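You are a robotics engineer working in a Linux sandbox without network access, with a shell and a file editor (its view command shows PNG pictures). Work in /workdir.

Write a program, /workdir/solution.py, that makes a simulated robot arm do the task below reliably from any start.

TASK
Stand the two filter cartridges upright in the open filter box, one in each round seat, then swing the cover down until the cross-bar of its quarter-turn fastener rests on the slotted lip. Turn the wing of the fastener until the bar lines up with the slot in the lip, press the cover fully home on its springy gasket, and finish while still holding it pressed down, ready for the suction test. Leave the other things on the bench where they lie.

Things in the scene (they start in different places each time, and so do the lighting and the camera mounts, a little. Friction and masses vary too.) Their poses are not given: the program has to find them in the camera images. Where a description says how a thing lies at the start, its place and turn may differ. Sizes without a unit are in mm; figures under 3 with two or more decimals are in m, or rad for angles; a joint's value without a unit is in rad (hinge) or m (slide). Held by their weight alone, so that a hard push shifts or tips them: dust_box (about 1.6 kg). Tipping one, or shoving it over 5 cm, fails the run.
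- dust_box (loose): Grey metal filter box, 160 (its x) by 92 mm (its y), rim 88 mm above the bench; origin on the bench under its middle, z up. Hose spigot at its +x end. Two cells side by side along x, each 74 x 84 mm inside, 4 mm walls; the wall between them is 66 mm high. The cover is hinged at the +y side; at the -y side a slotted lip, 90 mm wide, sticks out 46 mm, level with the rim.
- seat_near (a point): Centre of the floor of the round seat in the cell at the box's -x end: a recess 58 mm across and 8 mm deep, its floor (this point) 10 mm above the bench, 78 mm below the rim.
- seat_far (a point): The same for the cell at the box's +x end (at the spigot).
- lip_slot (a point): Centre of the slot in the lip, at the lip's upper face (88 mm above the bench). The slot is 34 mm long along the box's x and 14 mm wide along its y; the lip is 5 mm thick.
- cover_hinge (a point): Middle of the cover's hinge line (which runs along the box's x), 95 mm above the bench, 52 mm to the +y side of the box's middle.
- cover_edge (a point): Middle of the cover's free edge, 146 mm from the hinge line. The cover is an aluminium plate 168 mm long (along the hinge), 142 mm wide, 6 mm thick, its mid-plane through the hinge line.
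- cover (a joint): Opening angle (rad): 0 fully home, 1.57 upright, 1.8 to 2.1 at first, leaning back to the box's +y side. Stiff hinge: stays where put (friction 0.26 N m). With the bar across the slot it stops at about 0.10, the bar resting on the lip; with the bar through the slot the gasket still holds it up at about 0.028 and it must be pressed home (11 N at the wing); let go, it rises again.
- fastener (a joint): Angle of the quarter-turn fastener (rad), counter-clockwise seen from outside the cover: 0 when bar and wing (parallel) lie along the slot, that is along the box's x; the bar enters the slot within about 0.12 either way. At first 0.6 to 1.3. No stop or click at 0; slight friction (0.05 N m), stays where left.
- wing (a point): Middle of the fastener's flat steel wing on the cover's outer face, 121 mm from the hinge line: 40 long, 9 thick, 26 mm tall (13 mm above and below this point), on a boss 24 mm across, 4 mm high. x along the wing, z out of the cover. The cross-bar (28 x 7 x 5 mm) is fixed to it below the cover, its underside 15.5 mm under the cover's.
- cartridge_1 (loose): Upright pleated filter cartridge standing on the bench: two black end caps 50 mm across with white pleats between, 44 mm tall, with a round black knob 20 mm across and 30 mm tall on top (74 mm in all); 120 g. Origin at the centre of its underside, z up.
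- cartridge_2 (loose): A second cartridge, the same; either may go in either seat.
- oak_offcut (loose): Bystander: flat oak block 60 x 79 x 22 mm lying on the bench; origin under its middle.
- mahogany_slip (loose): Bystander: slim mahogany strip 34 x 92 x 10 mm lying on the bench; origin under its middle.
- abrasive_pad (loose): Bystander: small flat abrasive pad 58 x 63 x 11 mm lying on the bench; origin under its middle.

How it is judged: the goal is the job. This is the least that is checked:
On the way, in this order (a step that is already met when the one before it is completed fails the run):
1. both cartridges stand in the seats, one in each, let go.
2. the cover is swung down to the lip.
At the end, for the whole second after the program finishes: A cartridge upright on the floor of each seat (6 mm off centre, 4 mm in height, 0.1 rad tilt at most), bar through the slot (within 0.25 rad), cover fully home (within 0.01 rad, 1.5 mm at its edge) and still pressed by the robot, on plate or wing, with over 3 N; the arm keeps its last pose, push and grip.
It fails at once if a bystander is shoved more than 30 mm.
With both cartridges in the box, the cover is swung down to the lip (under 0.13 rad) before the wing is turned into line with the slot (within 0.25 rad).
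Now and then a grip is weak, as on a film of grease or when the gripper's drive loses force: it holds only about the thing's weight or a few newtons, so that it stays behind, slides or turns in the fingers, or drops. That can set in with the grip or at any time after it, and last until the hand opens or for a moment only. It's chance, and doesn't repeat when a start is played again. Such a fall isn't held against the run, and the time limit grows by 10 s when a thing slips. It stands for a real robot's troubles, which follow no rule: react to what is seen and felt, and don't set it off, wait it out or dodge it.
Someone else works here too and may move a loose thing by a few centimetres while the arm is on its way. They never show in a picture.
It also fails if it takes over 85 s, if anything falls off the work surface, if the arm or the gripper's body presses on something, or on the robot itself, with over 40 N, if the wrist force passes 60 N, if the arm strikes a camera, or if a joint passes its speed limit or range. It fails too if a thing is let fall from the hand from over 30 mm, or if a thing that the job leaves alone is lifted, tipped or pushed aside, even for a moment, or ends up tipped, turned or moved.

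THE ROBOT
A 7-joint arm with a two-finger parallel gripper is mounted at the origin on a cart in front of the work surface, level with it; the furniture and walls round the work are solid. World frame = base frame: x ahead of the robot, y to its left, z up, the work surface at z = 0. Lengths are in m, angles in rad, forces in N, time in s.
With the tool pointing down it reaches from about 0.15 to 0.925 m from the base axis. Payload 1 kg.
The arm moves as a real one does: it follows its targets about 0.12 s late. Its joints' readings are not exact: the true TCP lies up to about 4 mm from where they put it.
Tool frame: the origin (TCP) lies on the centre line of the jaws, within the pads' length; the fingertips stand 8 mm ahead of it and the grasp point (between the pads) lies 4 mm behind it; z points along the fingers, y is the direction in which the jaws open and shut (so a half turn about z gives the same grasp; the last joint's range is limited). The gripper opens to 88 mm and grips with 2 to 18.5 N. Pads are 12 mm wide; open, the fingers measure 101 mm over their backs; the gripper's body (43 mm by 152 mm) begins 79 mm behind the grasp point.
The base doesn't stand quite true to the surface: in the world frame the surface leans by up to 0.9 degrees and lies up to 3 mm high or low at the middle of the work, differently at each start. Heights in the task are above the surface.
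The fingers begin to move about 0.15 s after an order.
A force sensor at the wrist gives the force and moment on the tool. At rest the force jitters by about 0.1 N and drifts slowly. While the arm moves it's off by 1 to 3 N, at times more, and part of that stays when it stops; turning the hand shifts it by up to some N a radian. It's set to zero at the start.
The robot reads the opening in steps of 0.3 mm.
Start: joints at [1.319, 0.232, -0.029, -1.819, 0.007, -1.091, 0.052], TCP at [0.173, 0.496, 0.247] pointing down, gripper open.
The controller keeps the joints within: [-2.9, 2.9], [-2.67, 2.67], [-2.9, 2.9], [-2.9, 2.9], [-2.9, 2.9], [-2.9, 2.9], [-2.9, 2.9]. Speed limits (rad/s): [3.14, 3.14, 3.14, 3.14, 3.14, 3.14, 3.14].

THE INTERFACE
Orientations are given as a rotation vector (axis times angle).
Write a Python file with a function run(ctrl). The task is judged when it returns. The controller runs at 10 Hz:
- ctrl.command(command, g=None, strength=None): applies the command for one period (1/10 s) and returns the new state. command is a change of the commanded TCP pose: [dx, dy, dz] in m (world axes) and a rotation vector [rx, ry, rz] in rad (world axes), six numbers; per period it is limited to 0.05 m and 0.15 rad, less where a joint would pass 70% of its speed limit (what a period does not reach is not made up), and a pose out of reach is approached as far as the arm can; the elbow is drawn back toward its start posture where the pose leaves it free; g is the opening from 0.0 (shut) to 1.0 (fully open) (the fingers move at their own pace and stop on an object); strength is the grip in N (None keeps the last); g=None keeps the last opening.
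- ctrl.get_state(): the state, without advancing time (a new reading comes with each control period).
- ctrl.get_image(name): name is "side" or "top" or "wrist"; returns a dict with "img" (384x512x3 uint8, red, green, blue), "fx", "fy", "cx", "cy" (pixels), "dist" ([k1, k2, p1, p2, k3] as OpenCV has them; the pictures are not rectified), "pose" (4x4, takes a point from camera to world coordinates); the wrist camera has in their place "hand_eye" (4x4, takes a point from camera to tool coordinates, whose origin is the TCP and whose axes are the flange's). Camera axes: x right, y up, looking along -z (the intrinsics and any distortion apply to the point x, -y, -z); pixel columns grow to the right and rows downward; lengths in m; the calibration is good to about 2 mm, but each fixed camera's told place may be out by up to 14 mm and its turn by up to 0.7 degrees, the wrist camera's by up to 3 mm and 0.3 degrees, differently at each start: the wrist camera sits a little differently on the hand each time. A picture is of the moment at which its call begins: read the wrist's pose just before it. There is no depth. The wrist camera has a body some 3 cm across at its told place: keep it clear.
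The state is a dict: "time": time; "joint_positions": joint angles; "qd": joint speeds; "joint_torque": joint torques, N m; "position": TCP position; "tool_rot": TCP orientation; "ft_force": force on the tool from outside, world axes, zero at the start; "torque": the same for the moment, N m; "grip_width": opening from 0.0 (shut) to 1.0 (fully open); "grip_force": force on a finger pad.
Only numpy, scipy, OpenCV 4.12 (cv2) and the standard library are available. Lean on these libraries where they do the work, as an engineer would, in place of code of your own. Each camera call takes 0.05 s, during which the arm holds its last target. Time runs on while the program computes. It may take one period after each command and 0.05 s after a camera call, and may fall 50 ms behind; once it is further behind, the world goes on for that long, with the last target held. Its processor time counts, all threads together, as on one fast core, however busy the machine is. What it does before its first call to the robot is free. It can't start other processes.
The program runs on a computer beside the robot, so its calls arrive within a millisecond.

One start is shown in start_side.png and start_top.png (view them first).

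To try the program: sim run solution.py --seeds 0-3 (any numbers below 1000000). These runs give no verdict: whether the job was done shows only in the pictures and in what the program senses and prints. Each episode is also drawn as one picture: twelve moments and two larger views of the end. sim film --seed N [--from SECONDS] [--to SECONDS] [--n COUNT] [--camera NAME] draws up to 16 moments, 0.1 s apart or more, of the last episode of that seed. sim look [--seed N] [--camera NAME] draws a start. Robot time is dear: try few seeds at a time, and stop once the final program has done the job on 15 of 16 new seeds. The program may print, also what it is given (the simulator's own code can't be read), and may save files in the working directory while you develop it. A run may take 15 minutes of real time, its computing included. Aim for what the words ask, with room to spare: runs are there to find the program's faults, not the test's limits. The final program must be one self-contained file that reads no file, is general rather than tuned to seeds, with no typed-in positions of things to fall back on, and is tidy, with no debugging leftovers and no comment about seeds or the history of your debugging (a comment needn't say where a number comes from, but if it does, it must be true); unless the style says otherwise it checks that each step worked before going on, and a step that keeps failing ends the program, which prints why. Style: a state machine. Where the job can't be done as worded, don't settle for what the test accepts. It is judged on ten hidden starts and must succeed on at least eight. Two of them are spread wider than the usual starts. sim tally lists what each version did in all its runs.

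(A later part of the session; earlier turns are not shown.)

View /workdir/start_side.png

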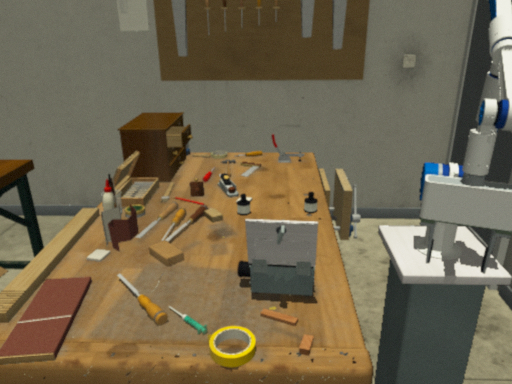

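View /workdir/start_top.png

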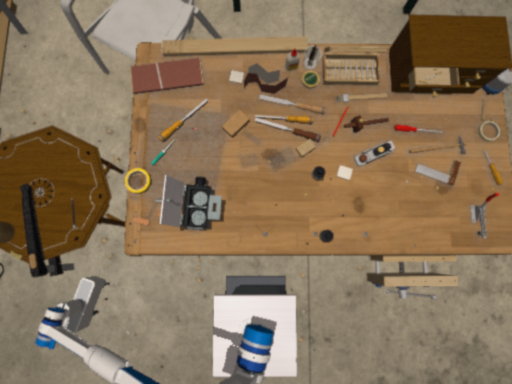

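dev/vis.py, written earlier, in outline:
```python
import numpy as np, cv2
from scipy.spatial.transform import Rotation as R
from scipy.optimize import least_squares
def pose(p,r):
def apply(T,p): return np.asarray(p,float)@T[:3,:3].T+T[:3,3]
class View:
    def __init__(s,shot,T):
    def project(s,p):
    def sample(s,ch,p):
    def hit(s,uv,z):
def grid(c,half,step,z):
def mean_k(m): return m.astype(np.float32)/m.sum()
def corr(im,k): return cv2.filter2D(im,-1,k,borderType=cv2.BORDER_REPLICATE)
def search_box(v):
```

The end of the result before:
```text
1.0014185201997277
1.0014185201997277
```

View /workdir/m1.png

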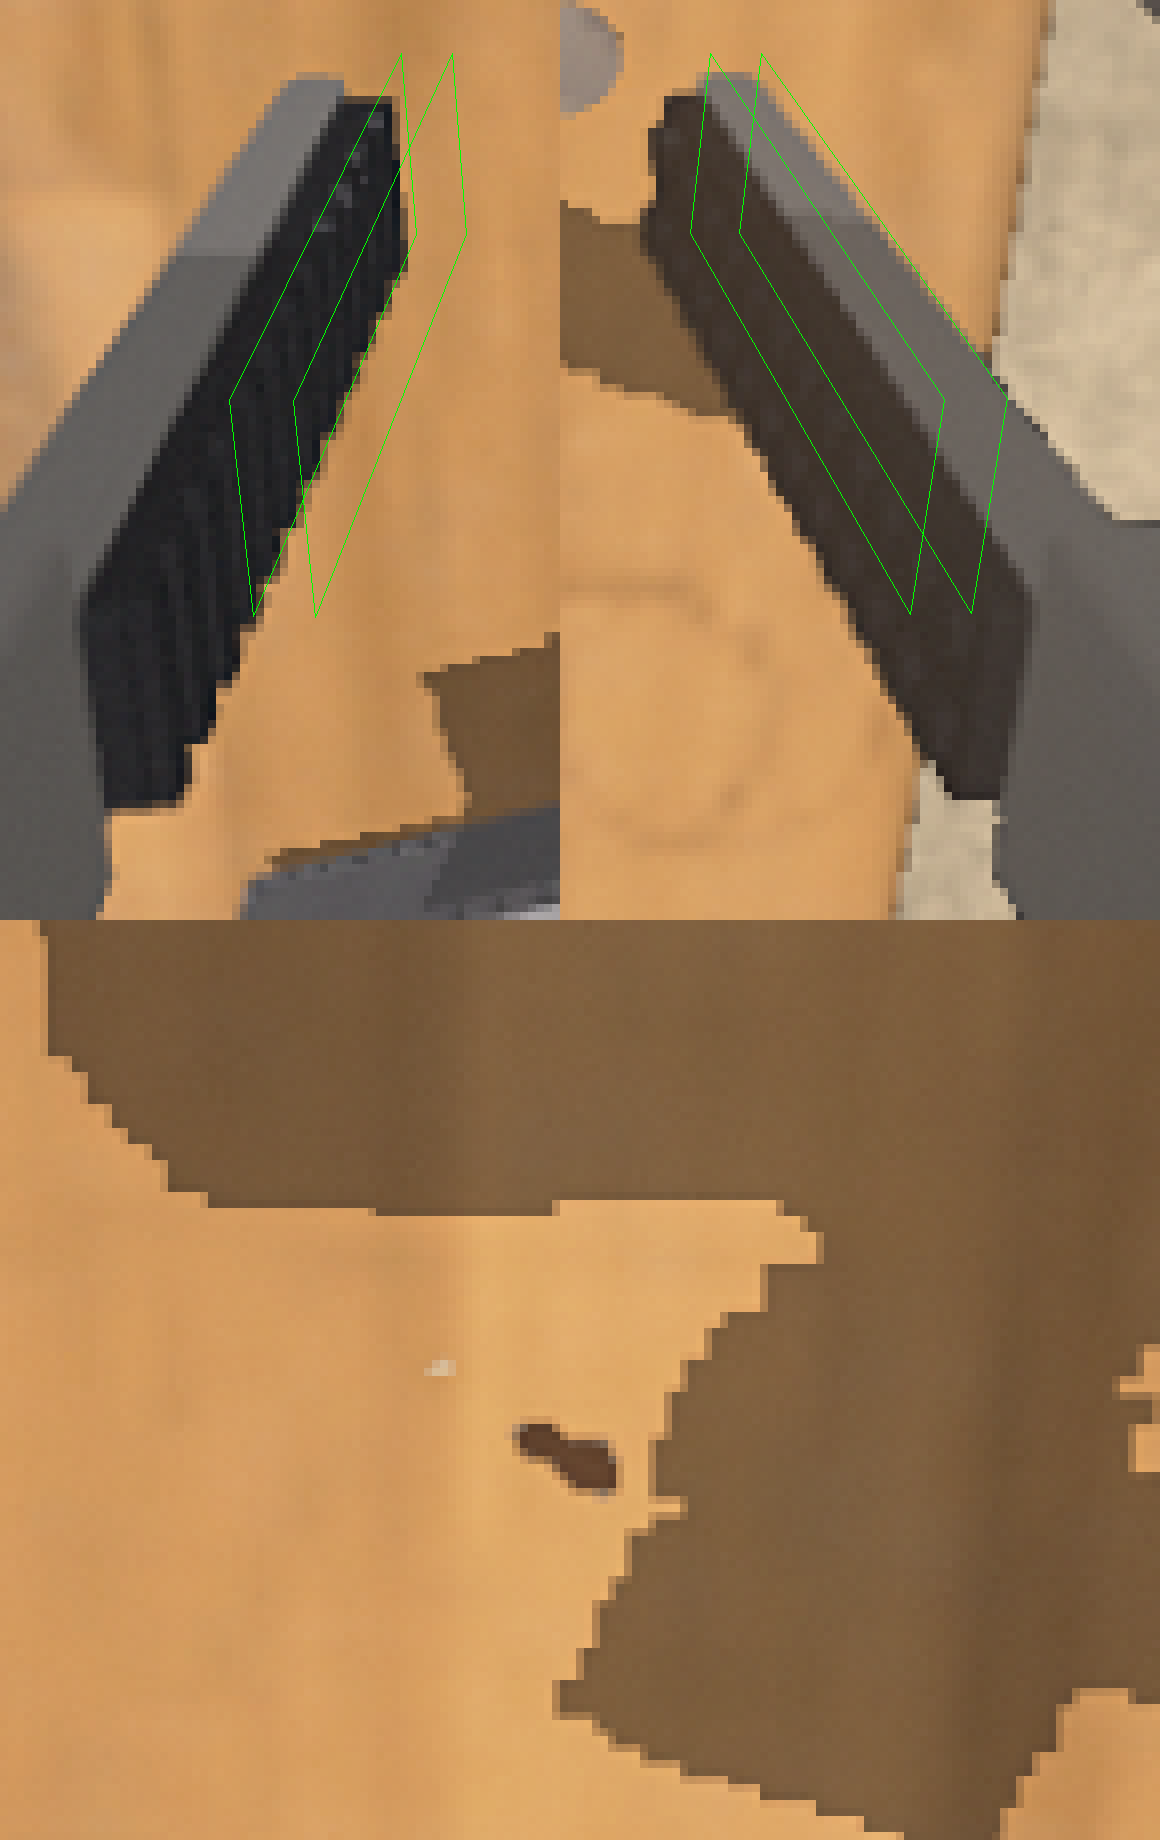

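```bash
cd /workdir; cat >> dev/vis.py <<'E'

def line(a,b,step=2.0):
    a,b=np.array(a,float),np.array(b,float);L=np.linalg.norm(b-a);n=max(int(L/step),2)
    t=(np.arange(n)+.5)/n
    return np.c_[a+t[:,None]*(b-a),np.tile((b-a)/L,(n,1))]*MM
def circle(r,z,n=72,c=(0,0)):
    a=np.arange(n)*2*np.pi/n
    return np.c_[c[0]+r*np.cos(a),c[1]+r*np.sin(a),np.full(n,z),-np.sin(a),np.cos(a),np.zeros(n)]*MM
def flip(e): return e*[1,1,1,-1,-1,-1]
DBG=[]
def fit_edges(v,ch,outline,place,x0,sigma,reaches=(10,5,3,2),floor=0.1):
    x=x0=np.array(x0,float);sigma=np.array(sigma,float)
    for reach in reaches:
        T=place(x);E=outline(T)
        uv=v.project(apply(T,E[:,:3]));t=v.project(apply(T,E[:,:3]+E[:,3:]))-uv
        n=np.c_[-t[:,1],t[:,0]]/np.linalg.norm(t,axis=1,keepdims=True)
        d=np.arange(-reach-1,reach+1.01,0.25)
        prof=cv2.remap(ch,(uv[:,None]+d[:,None]*n[:,None]).astype(np.float32),None,cv2.INTER_LINEAR,borderMode=cv2.BORDER_REPLICATE)
        g=cv2.GaussianBlur(prof[:,8:]-prof[:,:-8],(9,1),2.0);d=d[4:-4]
        i=(g*(1-0.3*(d/reach)**2*(reach>3))).argmax(1);pk=g[np.arange(len(g)),i]
        ok=pk>floor
        tgt=uv+d[i][:,None]*n
        def err(x): return ((v.project(apply(place(x),E[:,:3]))-tgt)*n).sum(1)
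        w=np.sqrt(np.clip(pk/max(np.median(pk[ok]),floor),0,1))[ok] if ok.any() else 0
        x=x0+sigma*least_squares(lambda u:np.r_[err(x0+sigma*u)[ok]*w,u*0.5],(x-x0)/sigma,loss='cauchy',f_scale=max(0.6,reach/4),max_nfev=12).x
    good=ok&(abs(err(x))<1.0)
    DBG.append((v,v.project(apply(place(x),E[:,:3])),tgt,good))
    return x,good.mean()
def show(k=-1,S=4,pad=20):
    v,uv,tgt,good=DBG[k]
    im=cv2.resize(v.rgb[...,::-1],None,fx=S,fy=S,interpolation=cv2.INTER_CUBIC)
    for p,q,g in zip(uv,tgt,good):
        cv2.circle(im,((p+.5)*S).round().astype(int),2,(0,255,0) if g else (0,0,255),-1)
    lo=np.maximum(uv.min(0)-pad,0).astype(int)*S;hi=(uv.max(0)+pad).astype(int)*S
    return im[lo[1]:hi[1],lo[0]:hi[0]]
def tile(ims,cols,size=(500,500)):
    o=[]
    for im in ims:
        f=min(size[0]/im.shape[1],size[1]/im.shape[0]);r=cv2.resize(im,None,fx=f,fy=f,interpolation=cv2.INTER_AREA)
        c=np.zeros((size[1],size[0],3),np.uint8);c[:r.shape[0],:r.shape[1]]=r[:size[1],:size[0]];o.append(c)
    while len(o)%cols:o.append(o[0]*0)
    return np.vstack([np.hstack(o[i:i+cols]) for i in range(0,len(o),cols)])
def shift(x): 
    T=np.eye(4);T[:3,3]=x;return T
def pads(h,rear=-38):
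    e=np.vstack([line((-6,h,rear+2),(-6,h,6),1.5),line((-5,h,7.5),(5,h,7.5),1.5),line((6,h+.3,7.5),(6,h+2.7,7.5),.5),line((6,h+3,6),(6,h+3,rear+2),1.5)])
    return np.vstack([e,flip(e*[1,-1,1,1,-1,1])])
def lip_outline(eye):
    E=[]
    def side(a,b):
        a,b=np.array(a,float),np.array(b,float);out=np.array([b[1]-a[1],a[0]-b[0]])
        z=83 if (eye[:2]/MM-a)@out>0 else 88
        u=(b-a)/np.linalg.norm(b-a)*2
        E.append(line((*(a+u),z),(*(b-u),z)))
    P=[(-45,-52),(-45,-92),(45,-92),(45,-52)]
    for a,b in zip(P,P[1:]):side(a,b)
    P=[(-17,-76),(-17,-62),(17,-62),(17,-76),(-17,-76)]
    for a,b in zip(P,P[1:]):side(a,b)
    return np.vstack(E)
def cart_outline(v,T):
    E=np.vstack([circle(25,44),circle(25,0)])
    uv=v.project(apply(T,E[:,:3])).astype(np.float32)
    return E[cv2.convexHull(uv,returnPoints=False)[:,0]]
E
cat > dev/t3.py <<'E'
import sys;sys.path.insert(0,'dev')
from vis import *
import pickle,time
np.set_printoptions(precision=2,suppress=True,linewidth=200)
sh,_=pickle.load(open('dev/d/p1.pkl','rb'))
ims=[]
for i in (2,5,6,7,8):
    n,s,shot=sh[i]
    v=View(shot,shot['hand_eye'])
    E=flip(pads(s['grip_width']*44))
    for E in (E,flip(E)):
        x,q=fit_edges(v,v.light,lambda T:E,shift,[0,0,0],[.004]*3,floor=.15);print(i,x/MM,q)
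        if i==6: ims.append(show())
d=np.array([0,0,0.])
for i in (2,5):
    n,s,shot=sh[i];v=View(shot,pose(s['position'],R.from_rotvec(s['tool_rot']))@shot['hand_eye'])
    t=time.time()
    x,q=fit_edges(v,v.warm,lambda T:lip_outline(apply(np.linalg.inv(T),v.eye)),lambda x:pose(x[:3],R.from_euler('z',x[3])),[.534,.152,0,.358],[.03,.03,.01,.2],reaches=(14,8,4,2),floor=.05)
    print(x/MM,q,time.time()-t);ims.append(show())
for i in (6,7):
    n,s,shot=sh[i];v=View(shot,pose(s['position'],R.from_rotvec(s['tool_rot']))@shot['hand_eye'])
    x,q=fit_edges(v,v.warm/.26+.5*v.light,lambda T:cart_outline(v,T),shift,[.526,-.244,0],[.03,.03,.01],reaches=(24,14,8,4,2),floor=.25)
    print(x/MM,q);ims.append(show())
cv2.imwrite('m1.png',tile(ims,2,(800,450)))
E
python3 dev/t3.py
```

View /workdir/m1.png

```text
2 [-2.16 -3.33 -1.01] 0.6136363636363636
2 [4.19 3.52 1.83] 0.24242424242424243
5 [-0.91 -2.64 -0.29] 0.4772727272727273
5 [ 0.49  0.2  -6.82] 0.09848484848484848
6 [-2.17 -3.33 -0.91] 0.6136363636363636
6 [ 3.78  3.78 -0.32] 0.2196969696969697
7 [-2.21 -3.34 -0.86] 0.6212121212121212
7 [-2.04  0.84  1.82] 0.1590909090909091
8 [-3.52 -3.29  1.65] 0.8106060606060606
8 [ 4.02  0.75 10.76] 0.3409090909090909
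[542.49 167.23  11.77 305.7 ] 0.21008403361344538 0.01594829559326172
[552.66 168.44   1.23 315.91] 0.15126050420168066 0.0212705135345459
[ 545.16 -252.29   -6.06] 1.0
[ 544.93 -252.39   -4.33] 0.9861111111111112
```

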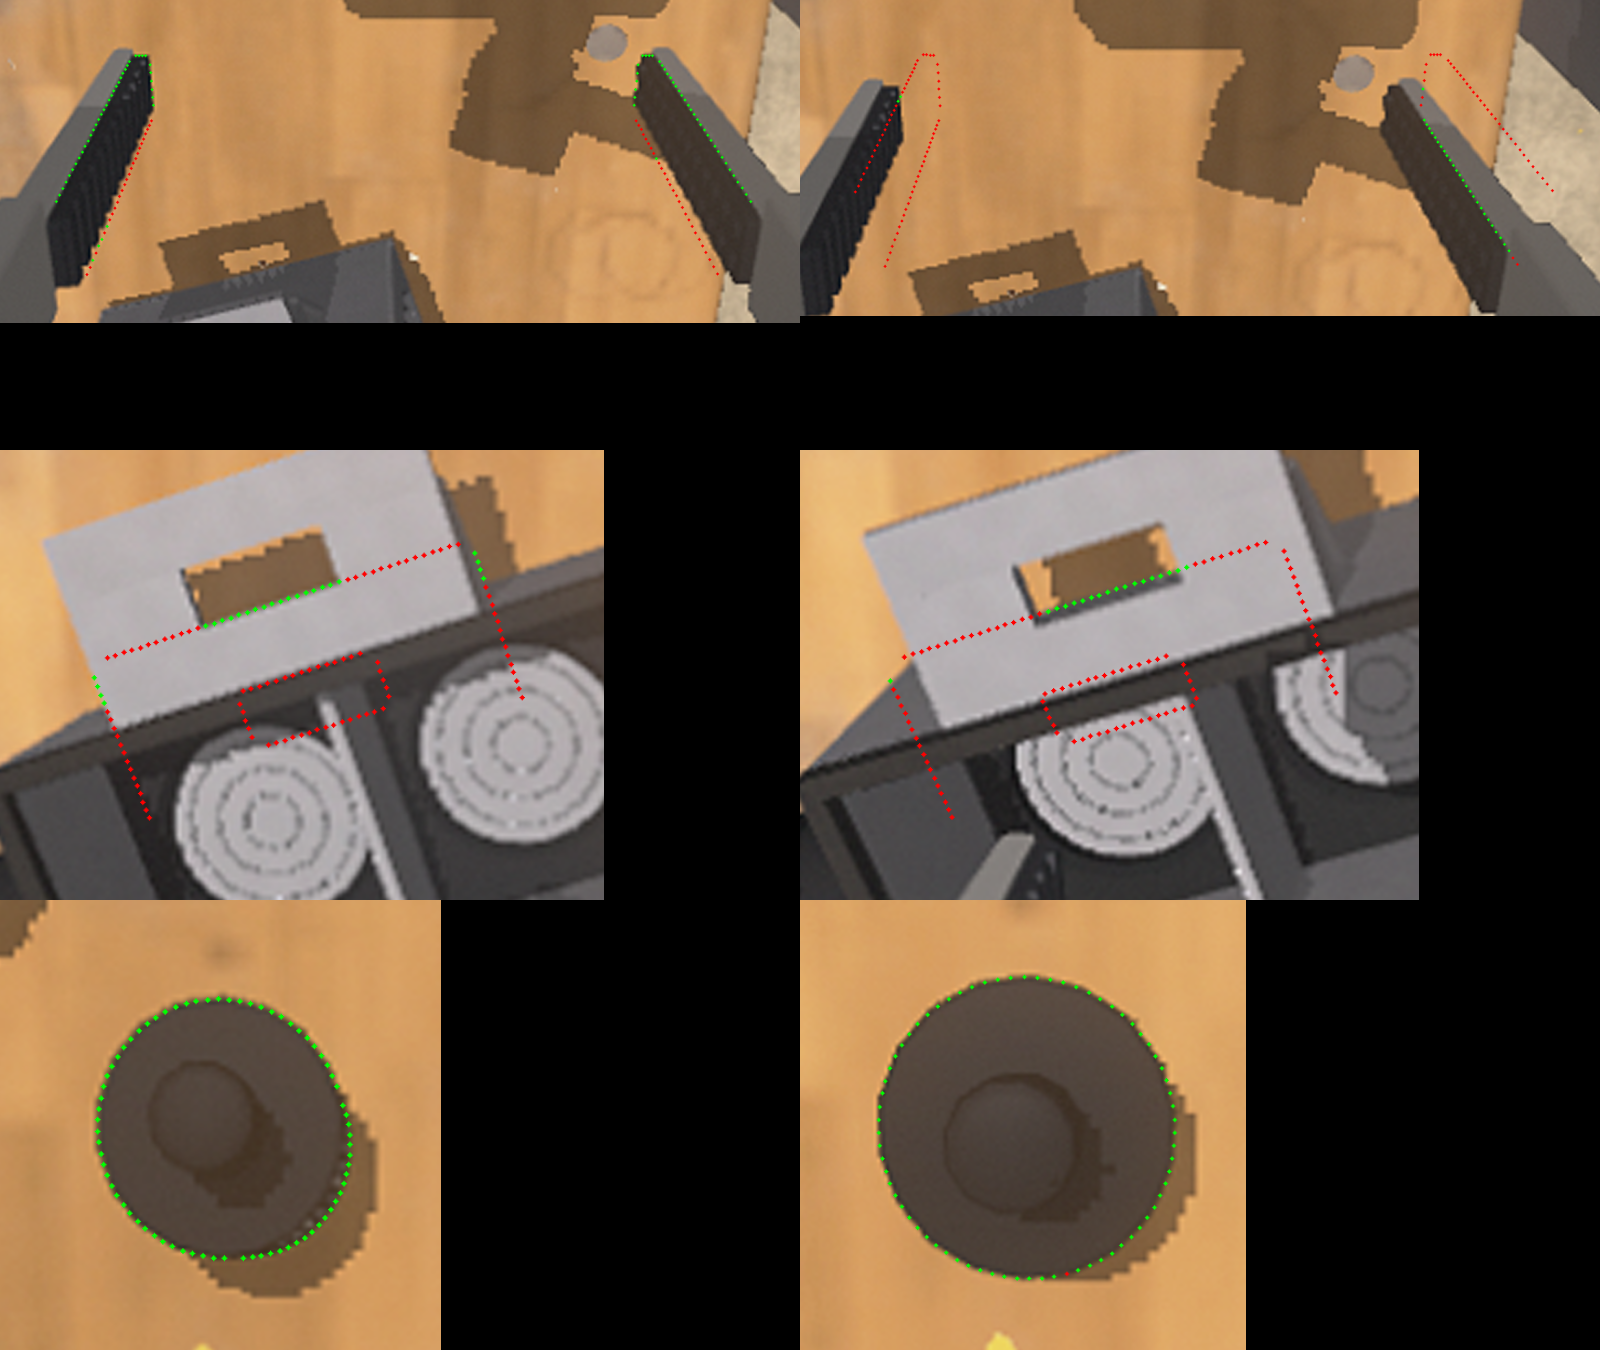

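```bash
cd /workdir; cat > solution.py <<'E'
"""Load two filter cartridges into the filter box, close its cover, unlatch-align and press it home."""
import cv2
import numpy as np
from scipy.optimize import least_squares
from scipy.spatial.transform import Rotation as Rot, Slerp

MM = 1e-3
DT = 0.1
UP = np.array([0.0, 0.0, 1.0])

# Sizes in mm, in each thing's own frame.
RIM_Z = 88
SEAT_X, SEAT_Z = 39, 10
SLOT_Y = -69
HINGE = (0, 52, 95)
WING_R = 121
CAP_R, CAP_Z = 25, 44
KNOB_R, KNOB_Z = 10, 74
JAW = 88
TIP = 8
GRASP_Z = 58          # TCP above a cartridge's underside
CARRY_Z = 164         # TCP height at which a held cartridge clears the rim
OVER_Z = 290          # TCP height at which the fingers clear the open cover


class Stop(Exception):
    """The job cannot go on."""


# ---------------------------------------------------------------- geometry

def vec(*mm):
    return np.array(mm, float) * MM


def pose(p, r=Rot.identity()):
    T = np.eye(4)
    T[:3, :3], T[:3, 3] = r.as_matrix(), p
    return T


def apply(T, p):
    return np.asarray(p, float) @ T[:3, :3].T + T[:3, 3]


def about(axis, angle):
    return Rot.from_euler(axis, angle)


def down(yaw):
    """Tool pointing down, with its x axis (the camera's side) at this heading."""
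    return about('z', yaw) * about('x', np.pi)


def flat(x):
    """Pose of a thing standing level, from (x, y, z, yaw)."""
    return pose(x[:3], about('z', x[3]))


def line(a, b, step=2.0):
    """Edge samples (point, tangent) along a straight edge given in mm."""
    a, b = np.array(a, float), np.array(b, float)
    length = np.linalg.norm(b - a)
    n = max(int(length / step), 2)
    t = (np.arange(n)[:, None] + 0.5) / n
    return np.c_[a + t * (b - a), np.tile((b - a) / length, (n, 1))] * MM


def circle(r, z, n=72):
    """Edge samples (point, tangent) counter-clockwise round a circle given in mm."""
    a = np.arange(n) * 2 * np.pi / n
    c, s = np.cos(a), np.sin(a)
    return np.c_[r * c, r * s, np.full(n, z), -s, c, np.zeros(n)] * MM


def corners(xs, ys, zs):
    return np.array([[x, y, z] for x in xs for y in ys for z in zs]) * MM


def grid(centre, half, step, z):
    axes = [c + step * np.arange(-round(h / step), round(h / step) + 1) for c, h in zip(centre, half)]
    X, Y = np.meshgrid(*axes, indexing='ij')
    return np.dstack([X, Y, np.full_like(X, z)])


# ------------------------------------------------------------------ vision

class View:
    """A calibrated picture. `wood` is 1 on the bench, lit or shaded, and 0 on grey or black."""

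    def __init__(self, shot, T):
        self.rgb, self.T, self.eye = shot['img'], T, T[:3, 3]
        self.f, self.c = np.array([shot['fx'], shot['fy']]), np.array([shot['cx'], shot['cy']])
        self.dist = np.asarray(shot['dist'], float)
        rgb = self.rgb.astype(np.float32)
        total = rgb.sum(2) + 12
        warmth = (rgb[..., 0] - rgb[..., 2]) / total
        self.wood = warmth / max(float(np.percentile(warmth[::4, ::4], 85)), 0.1)
        self.light = np.log(total)
        self.hidden = np.zeros(total.shape, np.uint8)

    def project(self, p):
        q = (np.asarray(p, float) - self.eye) @ self.T[:3, :3]
        n = q[..., :2] * [1, -1] / np.maximum(-q[..., 2:], 1e-3)
        r2 = np.minimum((n * n).sum(-1, keepdims=True), 2)
        return n * (1 + self.dist[0] * r2 + self.dist[1] * r2 ** 2) * self.f + self.c

    def sample(self, channel, p):
        return cv2.remap(channel, self.project(p).astype(np.float32), None, cv2.INTER_LINEAR,
                         borderMode=cv2.BORDER_REPLICATE)

    def hide(self, points):
        """Mark the outline of a convex body as blocking the view."""
        cv2.fillConvexPoly(self.hidden, cv2.convexHull(self.project(points).round().astype(np.int32)), 1)

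    def sees(self, uv):
        h, w = self.hidden.shape
        u, v = uv.round().astype(int).T
        inside = (u > 1) & (u < w - 2) & (v > 1) & (v < h - 2)
        return inside & (self.hidden[v.clip(0, h - 1), u.clip(0, w - 1)] == 0)


def fit_edges(view, channel, outline, place, x0, sigma, step, reaches=(8, 4, 2, 2)):
    """Fit a rigid body's edges to a picture.

    place(x) is the body's pose and outline(pose) its visible edge samples; `channel` rises by
    at least `step` from each edge's left to its right. x is drawn to x0 within sigma.
    Returns x and the share of samples that found their edge.
    """
    x0, sigma = np.array(x0, float), np.array(sigma, float)
    u = np.zeros(len(x0))
    for reach in reaches:
        T = place(x0 + sigma * u)
        edges = outline(T)
        edges = edges[view.sees(view.project(apply(T, edges[:, :3])))]
        if len(edges) < 15:
            return x0, 0.0
        points = edges[:, :3]
        uv = view.project(apply(T, points))
        tangent = view.project(apply(T, points + edges[:, 3:])) - uv
        normal = tangent[:, ::-1] * [-1, 1] / np.linalg.norm(tangent, axis=1, keepdims=True)
        offsets = np.arange(-reach - 1, reach + 1.01, 0.25)
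        profile = cv2.remap(channel, (uv[:, None] + offsets[:, None] * normal[:, None]).astype(np.float32),
                            None, cv2.INTER_LINEAR, borderMode=cv2.BORDER_REPLICATE)
        rise = cv2.GaussianBlur(profile[:, 8:] - profile[:, :-8], (9, 1), 2.0)
        found = rise.max(1) > step
        target = uv + offsets[4:-4][rise.argmax(1)][:, None] * normal

        def miss(u):
            return ((view.project(apply(place(x0 + sigma * u), points)) - target) * normal).sum(1)

        u = least_squares(lambda u: np.r_[miss(u)[found], 0.5 * u], u, loss='cauchy',
                          f_scale=max(0.6, reach / 4), max_nfev=12).x
    good = found & (np.abs(miss(u)) < 1.0)
    return x0 + sigma * u, good.mean()


def mean_over(image, plus, minus=None):
    """At every pixel, the mean of the image over one mask less its mean over another."""
    kernel = plus / plus.sum() - (0 if minus is None else minus / minus.sum())
    return cv2.filter2D(image, -1, kernel.astype(np.float32), borderType=cv2.BORDER_REPLICATE)


def best_match(cells, step, half, yaws, score):
    """Slide and turn a template over a grid; score(x, y) gets the template's coordinates in mm."""
    k = grid((0, 0), (half, half), step, 0) / MM
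    best = (-np.inf, None, None)
    for yaw in yaws:
        c, s = np.cos(yaw), np.sin(yaw)
        S = score(k[..., 0] * c + k[..., 1] * s, k[..., 1] * c - k[..., 0] * s)
        i = np.unravel_index(S.argmax(), S.shape)
        if S[i] > best[0]:
            best = (S[i], cells[i], yaw)
    return best


def work_area(step, z):
    """Grid over the part of the bench that the arm can work on."""
    return grid((0.55, 0), (0.33, 0.6), step, z)


def search_box(view):
    """Rough (x, y, z, yaw) of the open box anywhere on the bench, or None."""
    step = 5 * MM
    cells = work_area(step, RIM_Z * MM)
    wood, light = view.sample(view.wood, cells).clip(0, 1), view.sample(view.light, cells)
    floor = view.sample(view.light, work_area(step, SEAT_Z * MM))

    def score(x, y):
        body = (abs(x) < 80) & (abs(y) < 46)
        lip = (abs(x) < 45) & (y < -46) & (y > -92)
        bench = (abs(x) < 65) & (y < -52) & (y > -112) & ~lip
        seats = np.hypot(abs(x) - SEAT_X, y) < 26
        rim = body & ((abs(x) > 70) | (abs(y) > 36))
        return (mean_over(wood, bench, 3 * lip + body)
                + 0.3 * np.minimum(mean_over(floor, seats) - mean_over(light, rim), 1.2)
                + 0.2 * np.minimum(mean_over(light, lip, rim), 1.2))

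    match, p, yaw = best_match(cells, step, 0.13, np.arange(-np.pi, np.pi, 0.13), score)
    return np.array([p[0], p[1], 0, yaw]) if match > 0.6 else None


def plate_outline(eye, path, top, bottom):
    """Silhouette edges of a plate whose material lies left of `path`, seen from `eye`."""
    edges = []
    for a, b in zip(np.array(path[:-1], float), np.array(path[1:], float)):
        along = (b - a) / np.linalg.norm(b - a)
        z = bottom if (eye[:2] / MM - a) @ [along[1], -along[0]] > 0 else top
        edges.append(line((*(a + 2 * along), z), (*(b - 2 * along), z)))
    return np.vstack(edges)


def fit_box(view, box):
    """The open box's (x, y, z, yaw) from its lip, some centimetres from `box` at most, or None."""
    step, slot = 2 * MM, vec(0, SLOT_Y, RIM_Z)
    centre = apply(flat(box), slot)
    cells = grid(centre[:2], (0.11, 0.11), step, centre[2])
    wood, light = view.sample(view.wood, cells).clip(0, 1), view.sample(view.light, cells)

    def score(x, y):
        hole = (abs(x) < 17) & (abs(y) < 7)
        plate = (abs(x) < 45) & (abs(y) < 23)
        bench = (abs(x) < 55) & (y < 10) & (y > -33) & ~plate
        rim = (abs(x) < 45) & (y > 23) & (y < 30)
        return (mean_over(wood, bench + 2 * hole, plate & ~hole)
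                + 0.2 * np.minimum(mean_over(light, plate & ~hole, rim), 1.2))

    def outline(T):
        eye = apply(np.linalg.inv(T), view.eye)
        return np.vstack([
            plate_outline(eye, [(-45, -54), (-45, -92), (45, -92), (45, -54)], RIM_Z, RIM_Z - 5),
            plate_outline(eye, [(-17, -76), (-17, -62), (17, -62), (17, -76), (-17, -76)], RIM_Z, RIM_Z - 5)])

    _, p, yaw = best_match(cells, step, 0.066, box[3] + np.arange(-0.42, 0.43, 0.07), score)
    x, support = fit_edges(view, view.wood, outline, flat, [*(p - about('z', yaw).apply(slot)), yaw],
                           [0.02, 0.02, 0.01, 0.2], 0.2)
    return x if support > 0.55 else None


def search_cartridges(view, cells, step, box):
    """Places of dark, colourless, round spots outside the box, the likeliest first."""
    wood, light = view.sample(view.wood, cells).clip(0, 1), view.sample(view.light, cells)
    black = (1 - wood) * np.clip((np.median(light) - light) / 0.5, 0, 1)
    black += 0.3 * np.clip(np.median(light) - light, 0, 1)
    r = np.linalg.norm(grid((0, 0), (0.046, 0.046), step, 0), axis=2) / MM
    S = mean_over(black, r < 23, (r > 33) & (r < 46))
    x, y = np.moveaxis(apply(np.linalg.inv(flat(box)), cells)[..., :2] / MM, 2, 0)
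    S[(x > -100) & (x < 125) & (y > -65) & (y < 150)] = 0
    spots = []
    while len(spots) < 5 and S.max() > 0.25:
        spots.append(cells[np.unravel_index(S.argmax(), S.shape)])
        S[np.linalg.norm(cells - spots[-1], axis=2) < 0.045] = 0
    return spots


def fit_cartridge(view, guess, sigma=(0.02, 0.02, 0.01), reaches=(12, 6, 3, 2)):
    """Underside centre of an upright cartridge seen against the bench, or None."""
    caps = np.vstack([circle(CAP_R, CAP_Z), circle(CAP_R, 0)])

    def outline(T):
        uv = view.project(apply(T, caps[:, :3])).astype(np.float32)
        return caps[cv2.convexHull(uv, returnPoints=False)[:, 0]]

    x, support = fit_edges(view, view.wood + 0.3 * view.light, outline, pose, guess, sigma, 0.2, reaches)
    return x if support > 0.55 else None


# ------------------------------------------------------------------- robot

class Robot:
    """Moves to absolute poses, feels and looks."""

    def __init__(self, ctrl):
        self.ctrl = ctrl
        self.state = ctrl.get_state()
        self.p, self.r = self.position, self.rotation       # the pose being steered to
        self.eye_shift = np.zeros(3)                        # correction to the wrist camera's told place
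        self.force0, self.torque0 = np.zeros(3), np.zeros(3)

    @property
    def position(self):
        return np.array(self.state['position'])

    @property
    def rotation(self):
        return Rot.from_rotvec(self.state['tool_rot'])

    @property
    def opening(self):
        return self.state['grip_width'] * JAW

    @property
    def force(self):
        return self.state['ft_force'] - self.force0

    @property
    def torque(self):
        return self.state['torque'] - self.torque0

    def step(self, p=None, r=None, opening=None, strength=None):
        p, r = self.p if p is None else p, self.r if r is None else r
        self.state = self.ctrl.command(np.r_[p - self.p, (r * self.r.inv()).as_rotvec()],
                                       None if opening is None else opening / JAW, strength)
        self.p, self.r = np.array(p), r

    def wait(self, periods):
        for _ in range(periods):
            self.step()

    def settle(self):
        """Come to rest in free space, and take the pose reached and the force read there as true."""
        self.wait(2)
        for _ in range(6):
            if np.abs(self.state['qd']).max() < 0.015:
                break
            self.step()
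        self.p, self.r = self.position, self.rotation
        self.force0, self.torque0 = np.array(self.state['ft_force']), np.array(self.state['torque'])

    def move(self, *points, r=None, speed=0.35, spin=1.3, opening=None, until=None):
        """Pass smoothly through the points, turning to r. False if until() stopped the move."""
        points = np.array([self.p, *points])
        r = self.r if r is None else r
        along = np.r_[0, np.cumsum(np.linalg.norm(np.diff(points, axis=0), axis=1) + 1e-9)]
        n = int(max(along[-1] / speed, (r * self.r.inv()).magnitude() / spin) / DT) + 1
        share = np.linspace(0, 1, n + 1)
        path = np.column_stack([np.interp(share * along[-1], along, c) for c in points.T] + [share])
        ramp = 4 if along[-1] / n > 0.012 or n > 5 and speed > 0.1 else 2
        steps = np.column_stack([np.convolve(c, np.ones(ramp) / ramp) for c in np.diff(path, axis=0).T])
        turn = Slerp([0, 1], Rot.concatenate([self.r, r]))
        for *p, s in path[0] + np.cumsum(steps, axis=0):
            self.step(np.array(p), turn(min(s, 1)), opening)
            if until is not None and until():
                return False
            if np.linalg.norm(self.force) > 30:
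                self.step(self.position)
                raise Stop('the hand ran into something')
        return True

    def go(self, *points, **how):
        self.move(*points, **how)
        self.settle()

    def trim(self, p, r=None):
        """Take out the last of the tracking error."""
        for _ in range(3):
            if np.linalg.norm((p - self.position) * [1, 1, 0.3]) < 0.5 * MM:
                return
            self.go(p, r=r, speed=0.1)

    def touch(self, direction, distance, force, speed=0.012):
        """Creep on until something pushes back with this force. False if nothing did."""
        return not self.move(self.p + direction * distance, speed=speed,
                             until=lambda: -self.force @ direction > force)

    def fingers(self, opening, strength=None):
        """Order an opening (mm) and wait for the fingers to stop."""
        self.step(opening=opening, strength=strength)
        self.wait(2)
        for _ in range(15):
            before = self.opening
            self.step()
            if abs(self.opening - before) < 0.5:
                break

    def top_view(self):
        shot = self.ctrl.get_image('top')
        return View(shot, np.array(shot['pose']))

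    def wrist_view(self):
        self.state = self.ctrl.get_state()
        tool = pose(self.position, self.rotation)
        shot = self.ctrl.get_image('wrist')
        view = View(shot, tool @ pose(self.eye_shift) @ shot['hand_eye'])
        half = self.opening / 2
        for side in (-1, 1):
            view.hide(apply(tool, corners((-9, 9), side * np.array([half - 3, half + 11]), (TIP + 2, -45))))
            view.hide(apply(tool, corners((-14, 14), side * np.array([half, half + 20]), (-35, -80))))
        return view


# --------------------------------------------------------------------- job

class Job:
    """The state machine: each state is a method that returns the next state."""

    def __init__(self, ctrl):
        self.robot = Robot(ctrl)
        self.box = None                     # x, y, z, yaw
        self.seats = [SEAT_X, -SEAT_X]      # the seats still empty
        self.spots = []
        self.cartridge = None
        self.hang = None                    # underside of the held cartridge, from the TCP

    def run(self):
        state = self.survey
        while state is not None:
            state = state()

    def on_box(self, *mm):
        return apply(flat(self.box), vec(*mm))

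    def facing_cover(self):
        """Jaws along the hinge, camera over the lip."""
        return down(self.box[3] - np.pi / 2)

    def survey(self):
        view = self.robot.top_view()
        self.box = search_box(view)
        self.spots = search_cartridges(view, work_area(3 * MM, 0.035), 3 * MM, self.box)
        return self.calibrate

    def calibrate(self):
        robot = self.robot
        robot.go(robot.p * [1, 1, 0] + UP * 0.31, self.on_box(0, 0, 310), self.on_box(0, SLOT_Y, 225), r=down(self.box[3] + 1.0))
        first, r1 = fit_box(robot.wrist_view(), self.box), robot.rotation
        self.box = first
        robot.go(robot.p, r=self.facing_cover())
        second, r2 = fit_box(robot.wrist_view(), self.box), robot.rotation
        slot = vec(0, SLOT_Y, RIM_Z)
        gap = apply(flat(second), slot) - apply(flat(first), slot)
        shift = np.linalg.solve((r1.as_matrix() - r2.as_matrix())[:2, :2], gap[:2])
        print('cal', first / MM, second / MM, shift / MM)
        robot.eye_shift[:2] += shift
        self.box = second + np.r_[r2.apply([*shift, 0]), 0]
        return self.pick

    def pick(self):
        robot = self.robot
        spot = self.spots.pop(0)
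        above = np.r_[spot[:2], self.box[2] + 0.14]
        robot.go(np.r_[robot.p[:2], max(robot.p[2], 0.15)], np.r_[spot[:2], 0.16], above, r=self.facing_cover(), opening=JAW)
        view = robot.wrist_view()
        spot = search_cartridges(view, grid(spot[:2], (0.09, 0.09), 2 * MM, 0.035), 2 * MM, self.box)[0]
        c = fit_cartridge(view, np.r_[spot[:2], self.box[2]])
        print('cart', c / MM)
        robot.go(c + UP * 0.105, opening=64)
        c = fit_cartridge(robot.wrist_view(), c)
        print('cart', c / MM)
        robot.trim(c + UP * 0.105)
        robot.go(c + UP * GRASP_Z * MM, speed=0.1, opening=50)
        robot.fingers(0, 18.5)
        print('grip', robot.opening, robot.state['grip_force'], robot.force, (robot.position - c) / MM)
        self.hang = c - robot.position
        robot.go(robot.p + UP * 0.015, speed=0.1)
        h = fit_cartridge(robot.wrist_view(), robot.position + self.hang)
        print('hang', self.hang / MM, None if h is None else (h - robot.position) / MM)
        return self.place

    def place(self):
        robot = self.robot
        x = self.seats.pop(0)
        over = self.on_box(x, 0, CARRY_Z)
        robot.go(np.r_[robot.p[:2], over[2]], over)
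        self.box = fit_box(robot.wrist_view(), self.box)
        print('box', self.box / MM)
        seated = self.on_box(x, 0, SEAT_Z) - self.hang
        robot.trim(np.r_[seated[:2], over[2]], self.facing_cover())
        robot.go(seated + UP * 0.015, speed=0.12)
        robot.trim(seated + UP * 0.015)
        robot.wrist_view()
        hit = robot.touch(-UP, 0.022, 3)
        for _ in range(3):
            print('touch', hit, (robot.position - seated) / MM, (robot.p - seated) / MM, robot.force, robot.torque)
            robot.step()
        robot.fingers(38)
        robot.go(over, speed=0.2)
        robot.wrist_view()
        robot.go(self.on_box(x, 79, 270) if not self.seats else over, opening=JAW) if False else None
        return self.pick if self.seats else self.close_cover

    def close_cover(self):
        robot = self.robot
        robot.go(self.on_box(0, 0, OVER_Z), self.on_box(0, 70, OVER_Z), opening=JAW)
        robot.wrist_view()

        def tip_at(angle, r=128):
            return self.on_box(0, HINGE[1] + 0 - r * np.cos(angle), HINGE[2] + r * np.sin(angle) + TIP)

        robot.go(self.on_box(0, 160, OVER_Z), self.on_box(0, 160, 205))
        robot.move(*[tip_at(a) for a in np.linspace(2.2, 0.25, 20)], speed=0.08)
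        robot.wait(2)
        print('arc', robot.force)
        hit = robot.touch(-UP, 0.03, 6)
        for _ in range(3):
            print('touch', hit, apply(np.linalg.inv(flat(self.box)), robot.position) / MM, (robot.p - robot.position) / MM, robot.force, robot.torque)
            robot.step()
        robot.go(robot.p + UP * 0.07)
        robot.wrist_view()
        robot.go(self.on_box(0, SLOT_Y + 79, 180))
        robot.wrist_view()
        robot.go(self.on_box(0, SLOT_Y, 180) - about('z', self.box[3] + 0.95).apply(vec(79, 0, 0)), r=down(self.box[3] + 0.95))
        robot.wrist_view()
        robot.go(self.on_box(0, SLOT_Y, 165))
        robot.wrist_view()
        return None


def run(ctrl):
    try:
        Job(ctrl).run()
    except Stop as why:
        print('Stopped:', why)
E
cat > dev/hook.py <<'E'

# ---- development harness (appended to a copy of the solution) ----
import pickle as _pk, os as _os, traceback as _tb
np.set_printoptions(precision=2,suppress=True,linewidth=170)
_run=run
_REC={'shots':[],'log':[]}
class _Ctrl:
    def __init__(s,c): s.c=c
    def get_state(s): return s.c.get_state()
    def command(s,cmd,g=None,strength=None):
        if '_inject' in globals(): cmd,g,strength=_inject(s,cmd,g,strength)
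        st=s.c.command(cmd,g,strength);_REC['log'].append((np.array(cmd),g,st));return st
    def get_image(s,n):
        st=s.c.get_state();im=s.c.get_image(n)
        j=_REC.get('job');_REC['shots'].append((n,st,im,None if j is None else dict(box=None if j.box is None else j.box.copy(),shift=j.robot.eye_shift.copy(),state=_REC.get('state'))));return im
def _wrap(name):
    f=getattr(Job,name)
    def g(self,*a,**k):
        _REC['job']=self;_REC['state']=name
        print(f"[{self.robot.state['time']:.1f}] {name}")
        return f(self,*a,**k)
    g.__name__=name
    setattr(Job,name,g)
import re as _re
for _n in _STATES: _wrap(_n)
_fe=fit_edges
_REC['fits']=[]
def fit_edges(view,channel,outline,place,*a,**k):
    x,q=_fe(view,channel,outline,place,*a,**k)
    T=place(x);uv=view.project(apply(T,outline(T)[:,:3]))
    _REC['fits'].append((len(_REC['shots'])-1,uv[view.sees(uv)],q,x))
    if _VERBOSE: print(f"   fit#{len(_REC['shots'])-1} {outline.__qualname__.split('.')[0]} q={q:.2f}",x/MM)
    return x,q
def run(ctrl):
    try: _run(_Ctrl(ctrl))
    except Exception: print(_tb.format_exc())
    finally:
        _REC.pop('job',None)
        _pk.dump(_REC,open(f'/workdir/dev/d/r{_TAG}.pkl','wb'))
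E
cat > dev/go.sh <<'E'
#!/bin/bash
# usage: go.sh "seeds" [extra.py]
cd /workdir
for s in $1; do
 ( { cat solution.py; echo "_TAG='$s';_VERBOSE=${V:-1}"; python3 - <<'P'
import re
src=open('/workdir/solution.py').read()
job=src[src.index('class Job'):]
defs=re.findall(r'def (\w+)\(self\)',job)
st=[d for d in defs if re.search(r'(return|state =|else|,) self\.%s\b(?!\()'%d,job) or re.search(r'retry\(self\.%s\b(?!\()'%d,job)]
print('_STATES=',st)
P
 cat dev/hook.py; [ -n "$2" ] && cat $2; } > dev/run_$s.py; sim run dev/run_$s.py --seeds $s > dev/d/out_$s.txt 2>&1; rm dev/run_$s.py ) 
done
for s in $1; do cat dev/d/out_$s.txt; done
E
cat > dev/sheet.py <<'E'
import sys,pickle,cv2,numpy as np
R=pickle.load(open(f'/workdir/dev/d/r{sys.argv[1]}.pkl','rb'))
idx=[int(a) for a in sys.argv[2:]] or range(len(R['shots']))
S=2 if len(idx)<=4 else 1
ims=[]
for i in idx:
    i%=len(R['shots'])
    im=cv2.resize(R['shots'][i][2]['img'][...,::-1],None,fx=S,fy=S,interpolation=cv2.INTER_CUBIC)
    for k,uv,q,x in R['fits']:
        if k==i:
            for p in uv: cv2.circle(im,((p+.5)*S).astype(int),S-1,(0,255,0) if q>.55 else (0,0,255),-1)
    cv2.putText(im,f"{i} t={R['shots'][i][1]['time']:.1f} {(R['shots'][i][3] or {}).get('state')}",(5,18),0,.6,(255,255,0),2);ims.append(im)
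c=2 if S==2 else 4
while len(ims)%c: ims.append(ims[0]*0)
cv2.imwrite('/workdir/m1.png',np.vstack([np.hstack(ims[i:i+c]) for i in range(0,len(ims),c)]))
E
chmod +x dev/go.sh; dev/go.sh 17; python3 dev/sheet.py 17
```

View /workdir/m1.png

```text
seed 17: ran (53.1 s, 0.3 s of it while the program computed)
  peaks (forces smoothed over 0.04 s; joint_speed as a share of its limit): {'wrist_N': 13.01, 'joint_speed': 0.44}
  printed:
    [0.0] survey
    [0.0] calibrate
       fit#1 fit_box q=1.00 [ 566.79   63.1     3.07 -108.33]
       fit#2 fit_box q=0.75 [ 568.67   59.05    4.12 -102.53]
    cal [ 566.79   63.1     3.07 -108.33] [ 568.67   59.05    4.12 -102.53] [-1.58  1.83]
    [6.9] pick
       fit#3 fit_cartridge q=1.00 [ 503.56 -214.32   -8.29]
    cart [ 503.56 -214.32   -8.29]
       fit#4 fit_cartridge q=1.00 [ 502.83 -213.9    -6.37]
    cart [ 502.83 -213.9    -6.37]
    grip 19.620245120290512 18.50018173456192 [0.16 0.01 0.08] [ 0.13 -0.06 58.  ]
       fit#5 fit_cartridge q=0.84 [ 502.66 -214.34   11.85]
    hang [ -0.13   0.06 -58.  ] [ -0.15  -0.47 -54.72]
    [13.6] place
       fit#6 fit_box q=1.00 [ 566.58   61.7     4.15 -108.32]
    box [ 566.58   61.7     4.15 -108.32]
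    touch False [ 0.21  0.05 -6.17] [ 0.31 -0.05 -6.73] [ 0.19 -0.03  0.07] [ 0.    0.01 -0.01]
    touch False [ 0.17  0.05 -6.83] [ 0.31 -0.05 -6.73] [ 0.05 -0.15  0.2 ] [-0.   -0.   -0.01]
    touch False [ 0.18  0.03 -6.95] [ 0.31 -0.05 -6.73] [-0.16 -0.17  0.5 ] [-0.01  0.02 -0.  ]
    [21.0] pick
       fit#9 fit_cartridge q=1.00 [ 459.07 -305.24   -9.36]
    cart [ 459.07 -305.24   -9.36]
       fit#10 fit_cartridge q=0.99 [ 458.32 -304.61   -7.52]
    cart [ 458.32 -304.61   -7.52]
    grip 19.620245120290512 18.50046694278717 [-0.37  0.11  1.19] [ 0.14 -0.12 57.95]
       fit#11 fit_cartridge q=0.80 [ 458.12 -305.19   11.01]
    hang [ -0.14   0.12 -57.95] [ -0.16  -0.51 -54.47]
    [27.9] place
       fit#12 fit_box q=1.00 [ 565.78   60.61    3.92 -106.02]
    box [ 565.78   60.61    3.92 -106.02]
    touch False [ 0.26  0.05 -6.02] [ 0.3   0.06 -6.61] [0.15 0.02 0.03] [-0.01  0.    0.  ]
    touch False [ 0.22  0.05 -6.68] [ 0.3   0.06 -6.61] [ 0.16 -0.19  0.03] [ 0.01 -0.01  0.01]
    touch False [ 0.22  0.04 -6.83] [ 0.3   0.06 -6.61] [ 0.15 -0.04  0.06] [ 0.01 -0.01  0.01]
    [36.7] close_cover
    arc [-0.44  0.22  0.4 ]
    touch True [ -0.22 -72.54 116.52] [ 0.27  0.5  -2.05] [-3.6  -0.21  8.49] [-0.07  0.39 -0.04]
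    touch True [ -0.19 -72.58 116.3 ] [ 0.25  0.54 -1.83] [-4.98 -0.03 11.14] [-0.05  0.61 -0.03]
    touch True [ -0.18 -72.63 116.25] [ 0.24  0.58 -1.77] [-5.25  0.04 11.68] [-0.06  0.68 -0.03]
seed 17 drawn, picture: /workdir/pics/film_3_17.png
1 run
```

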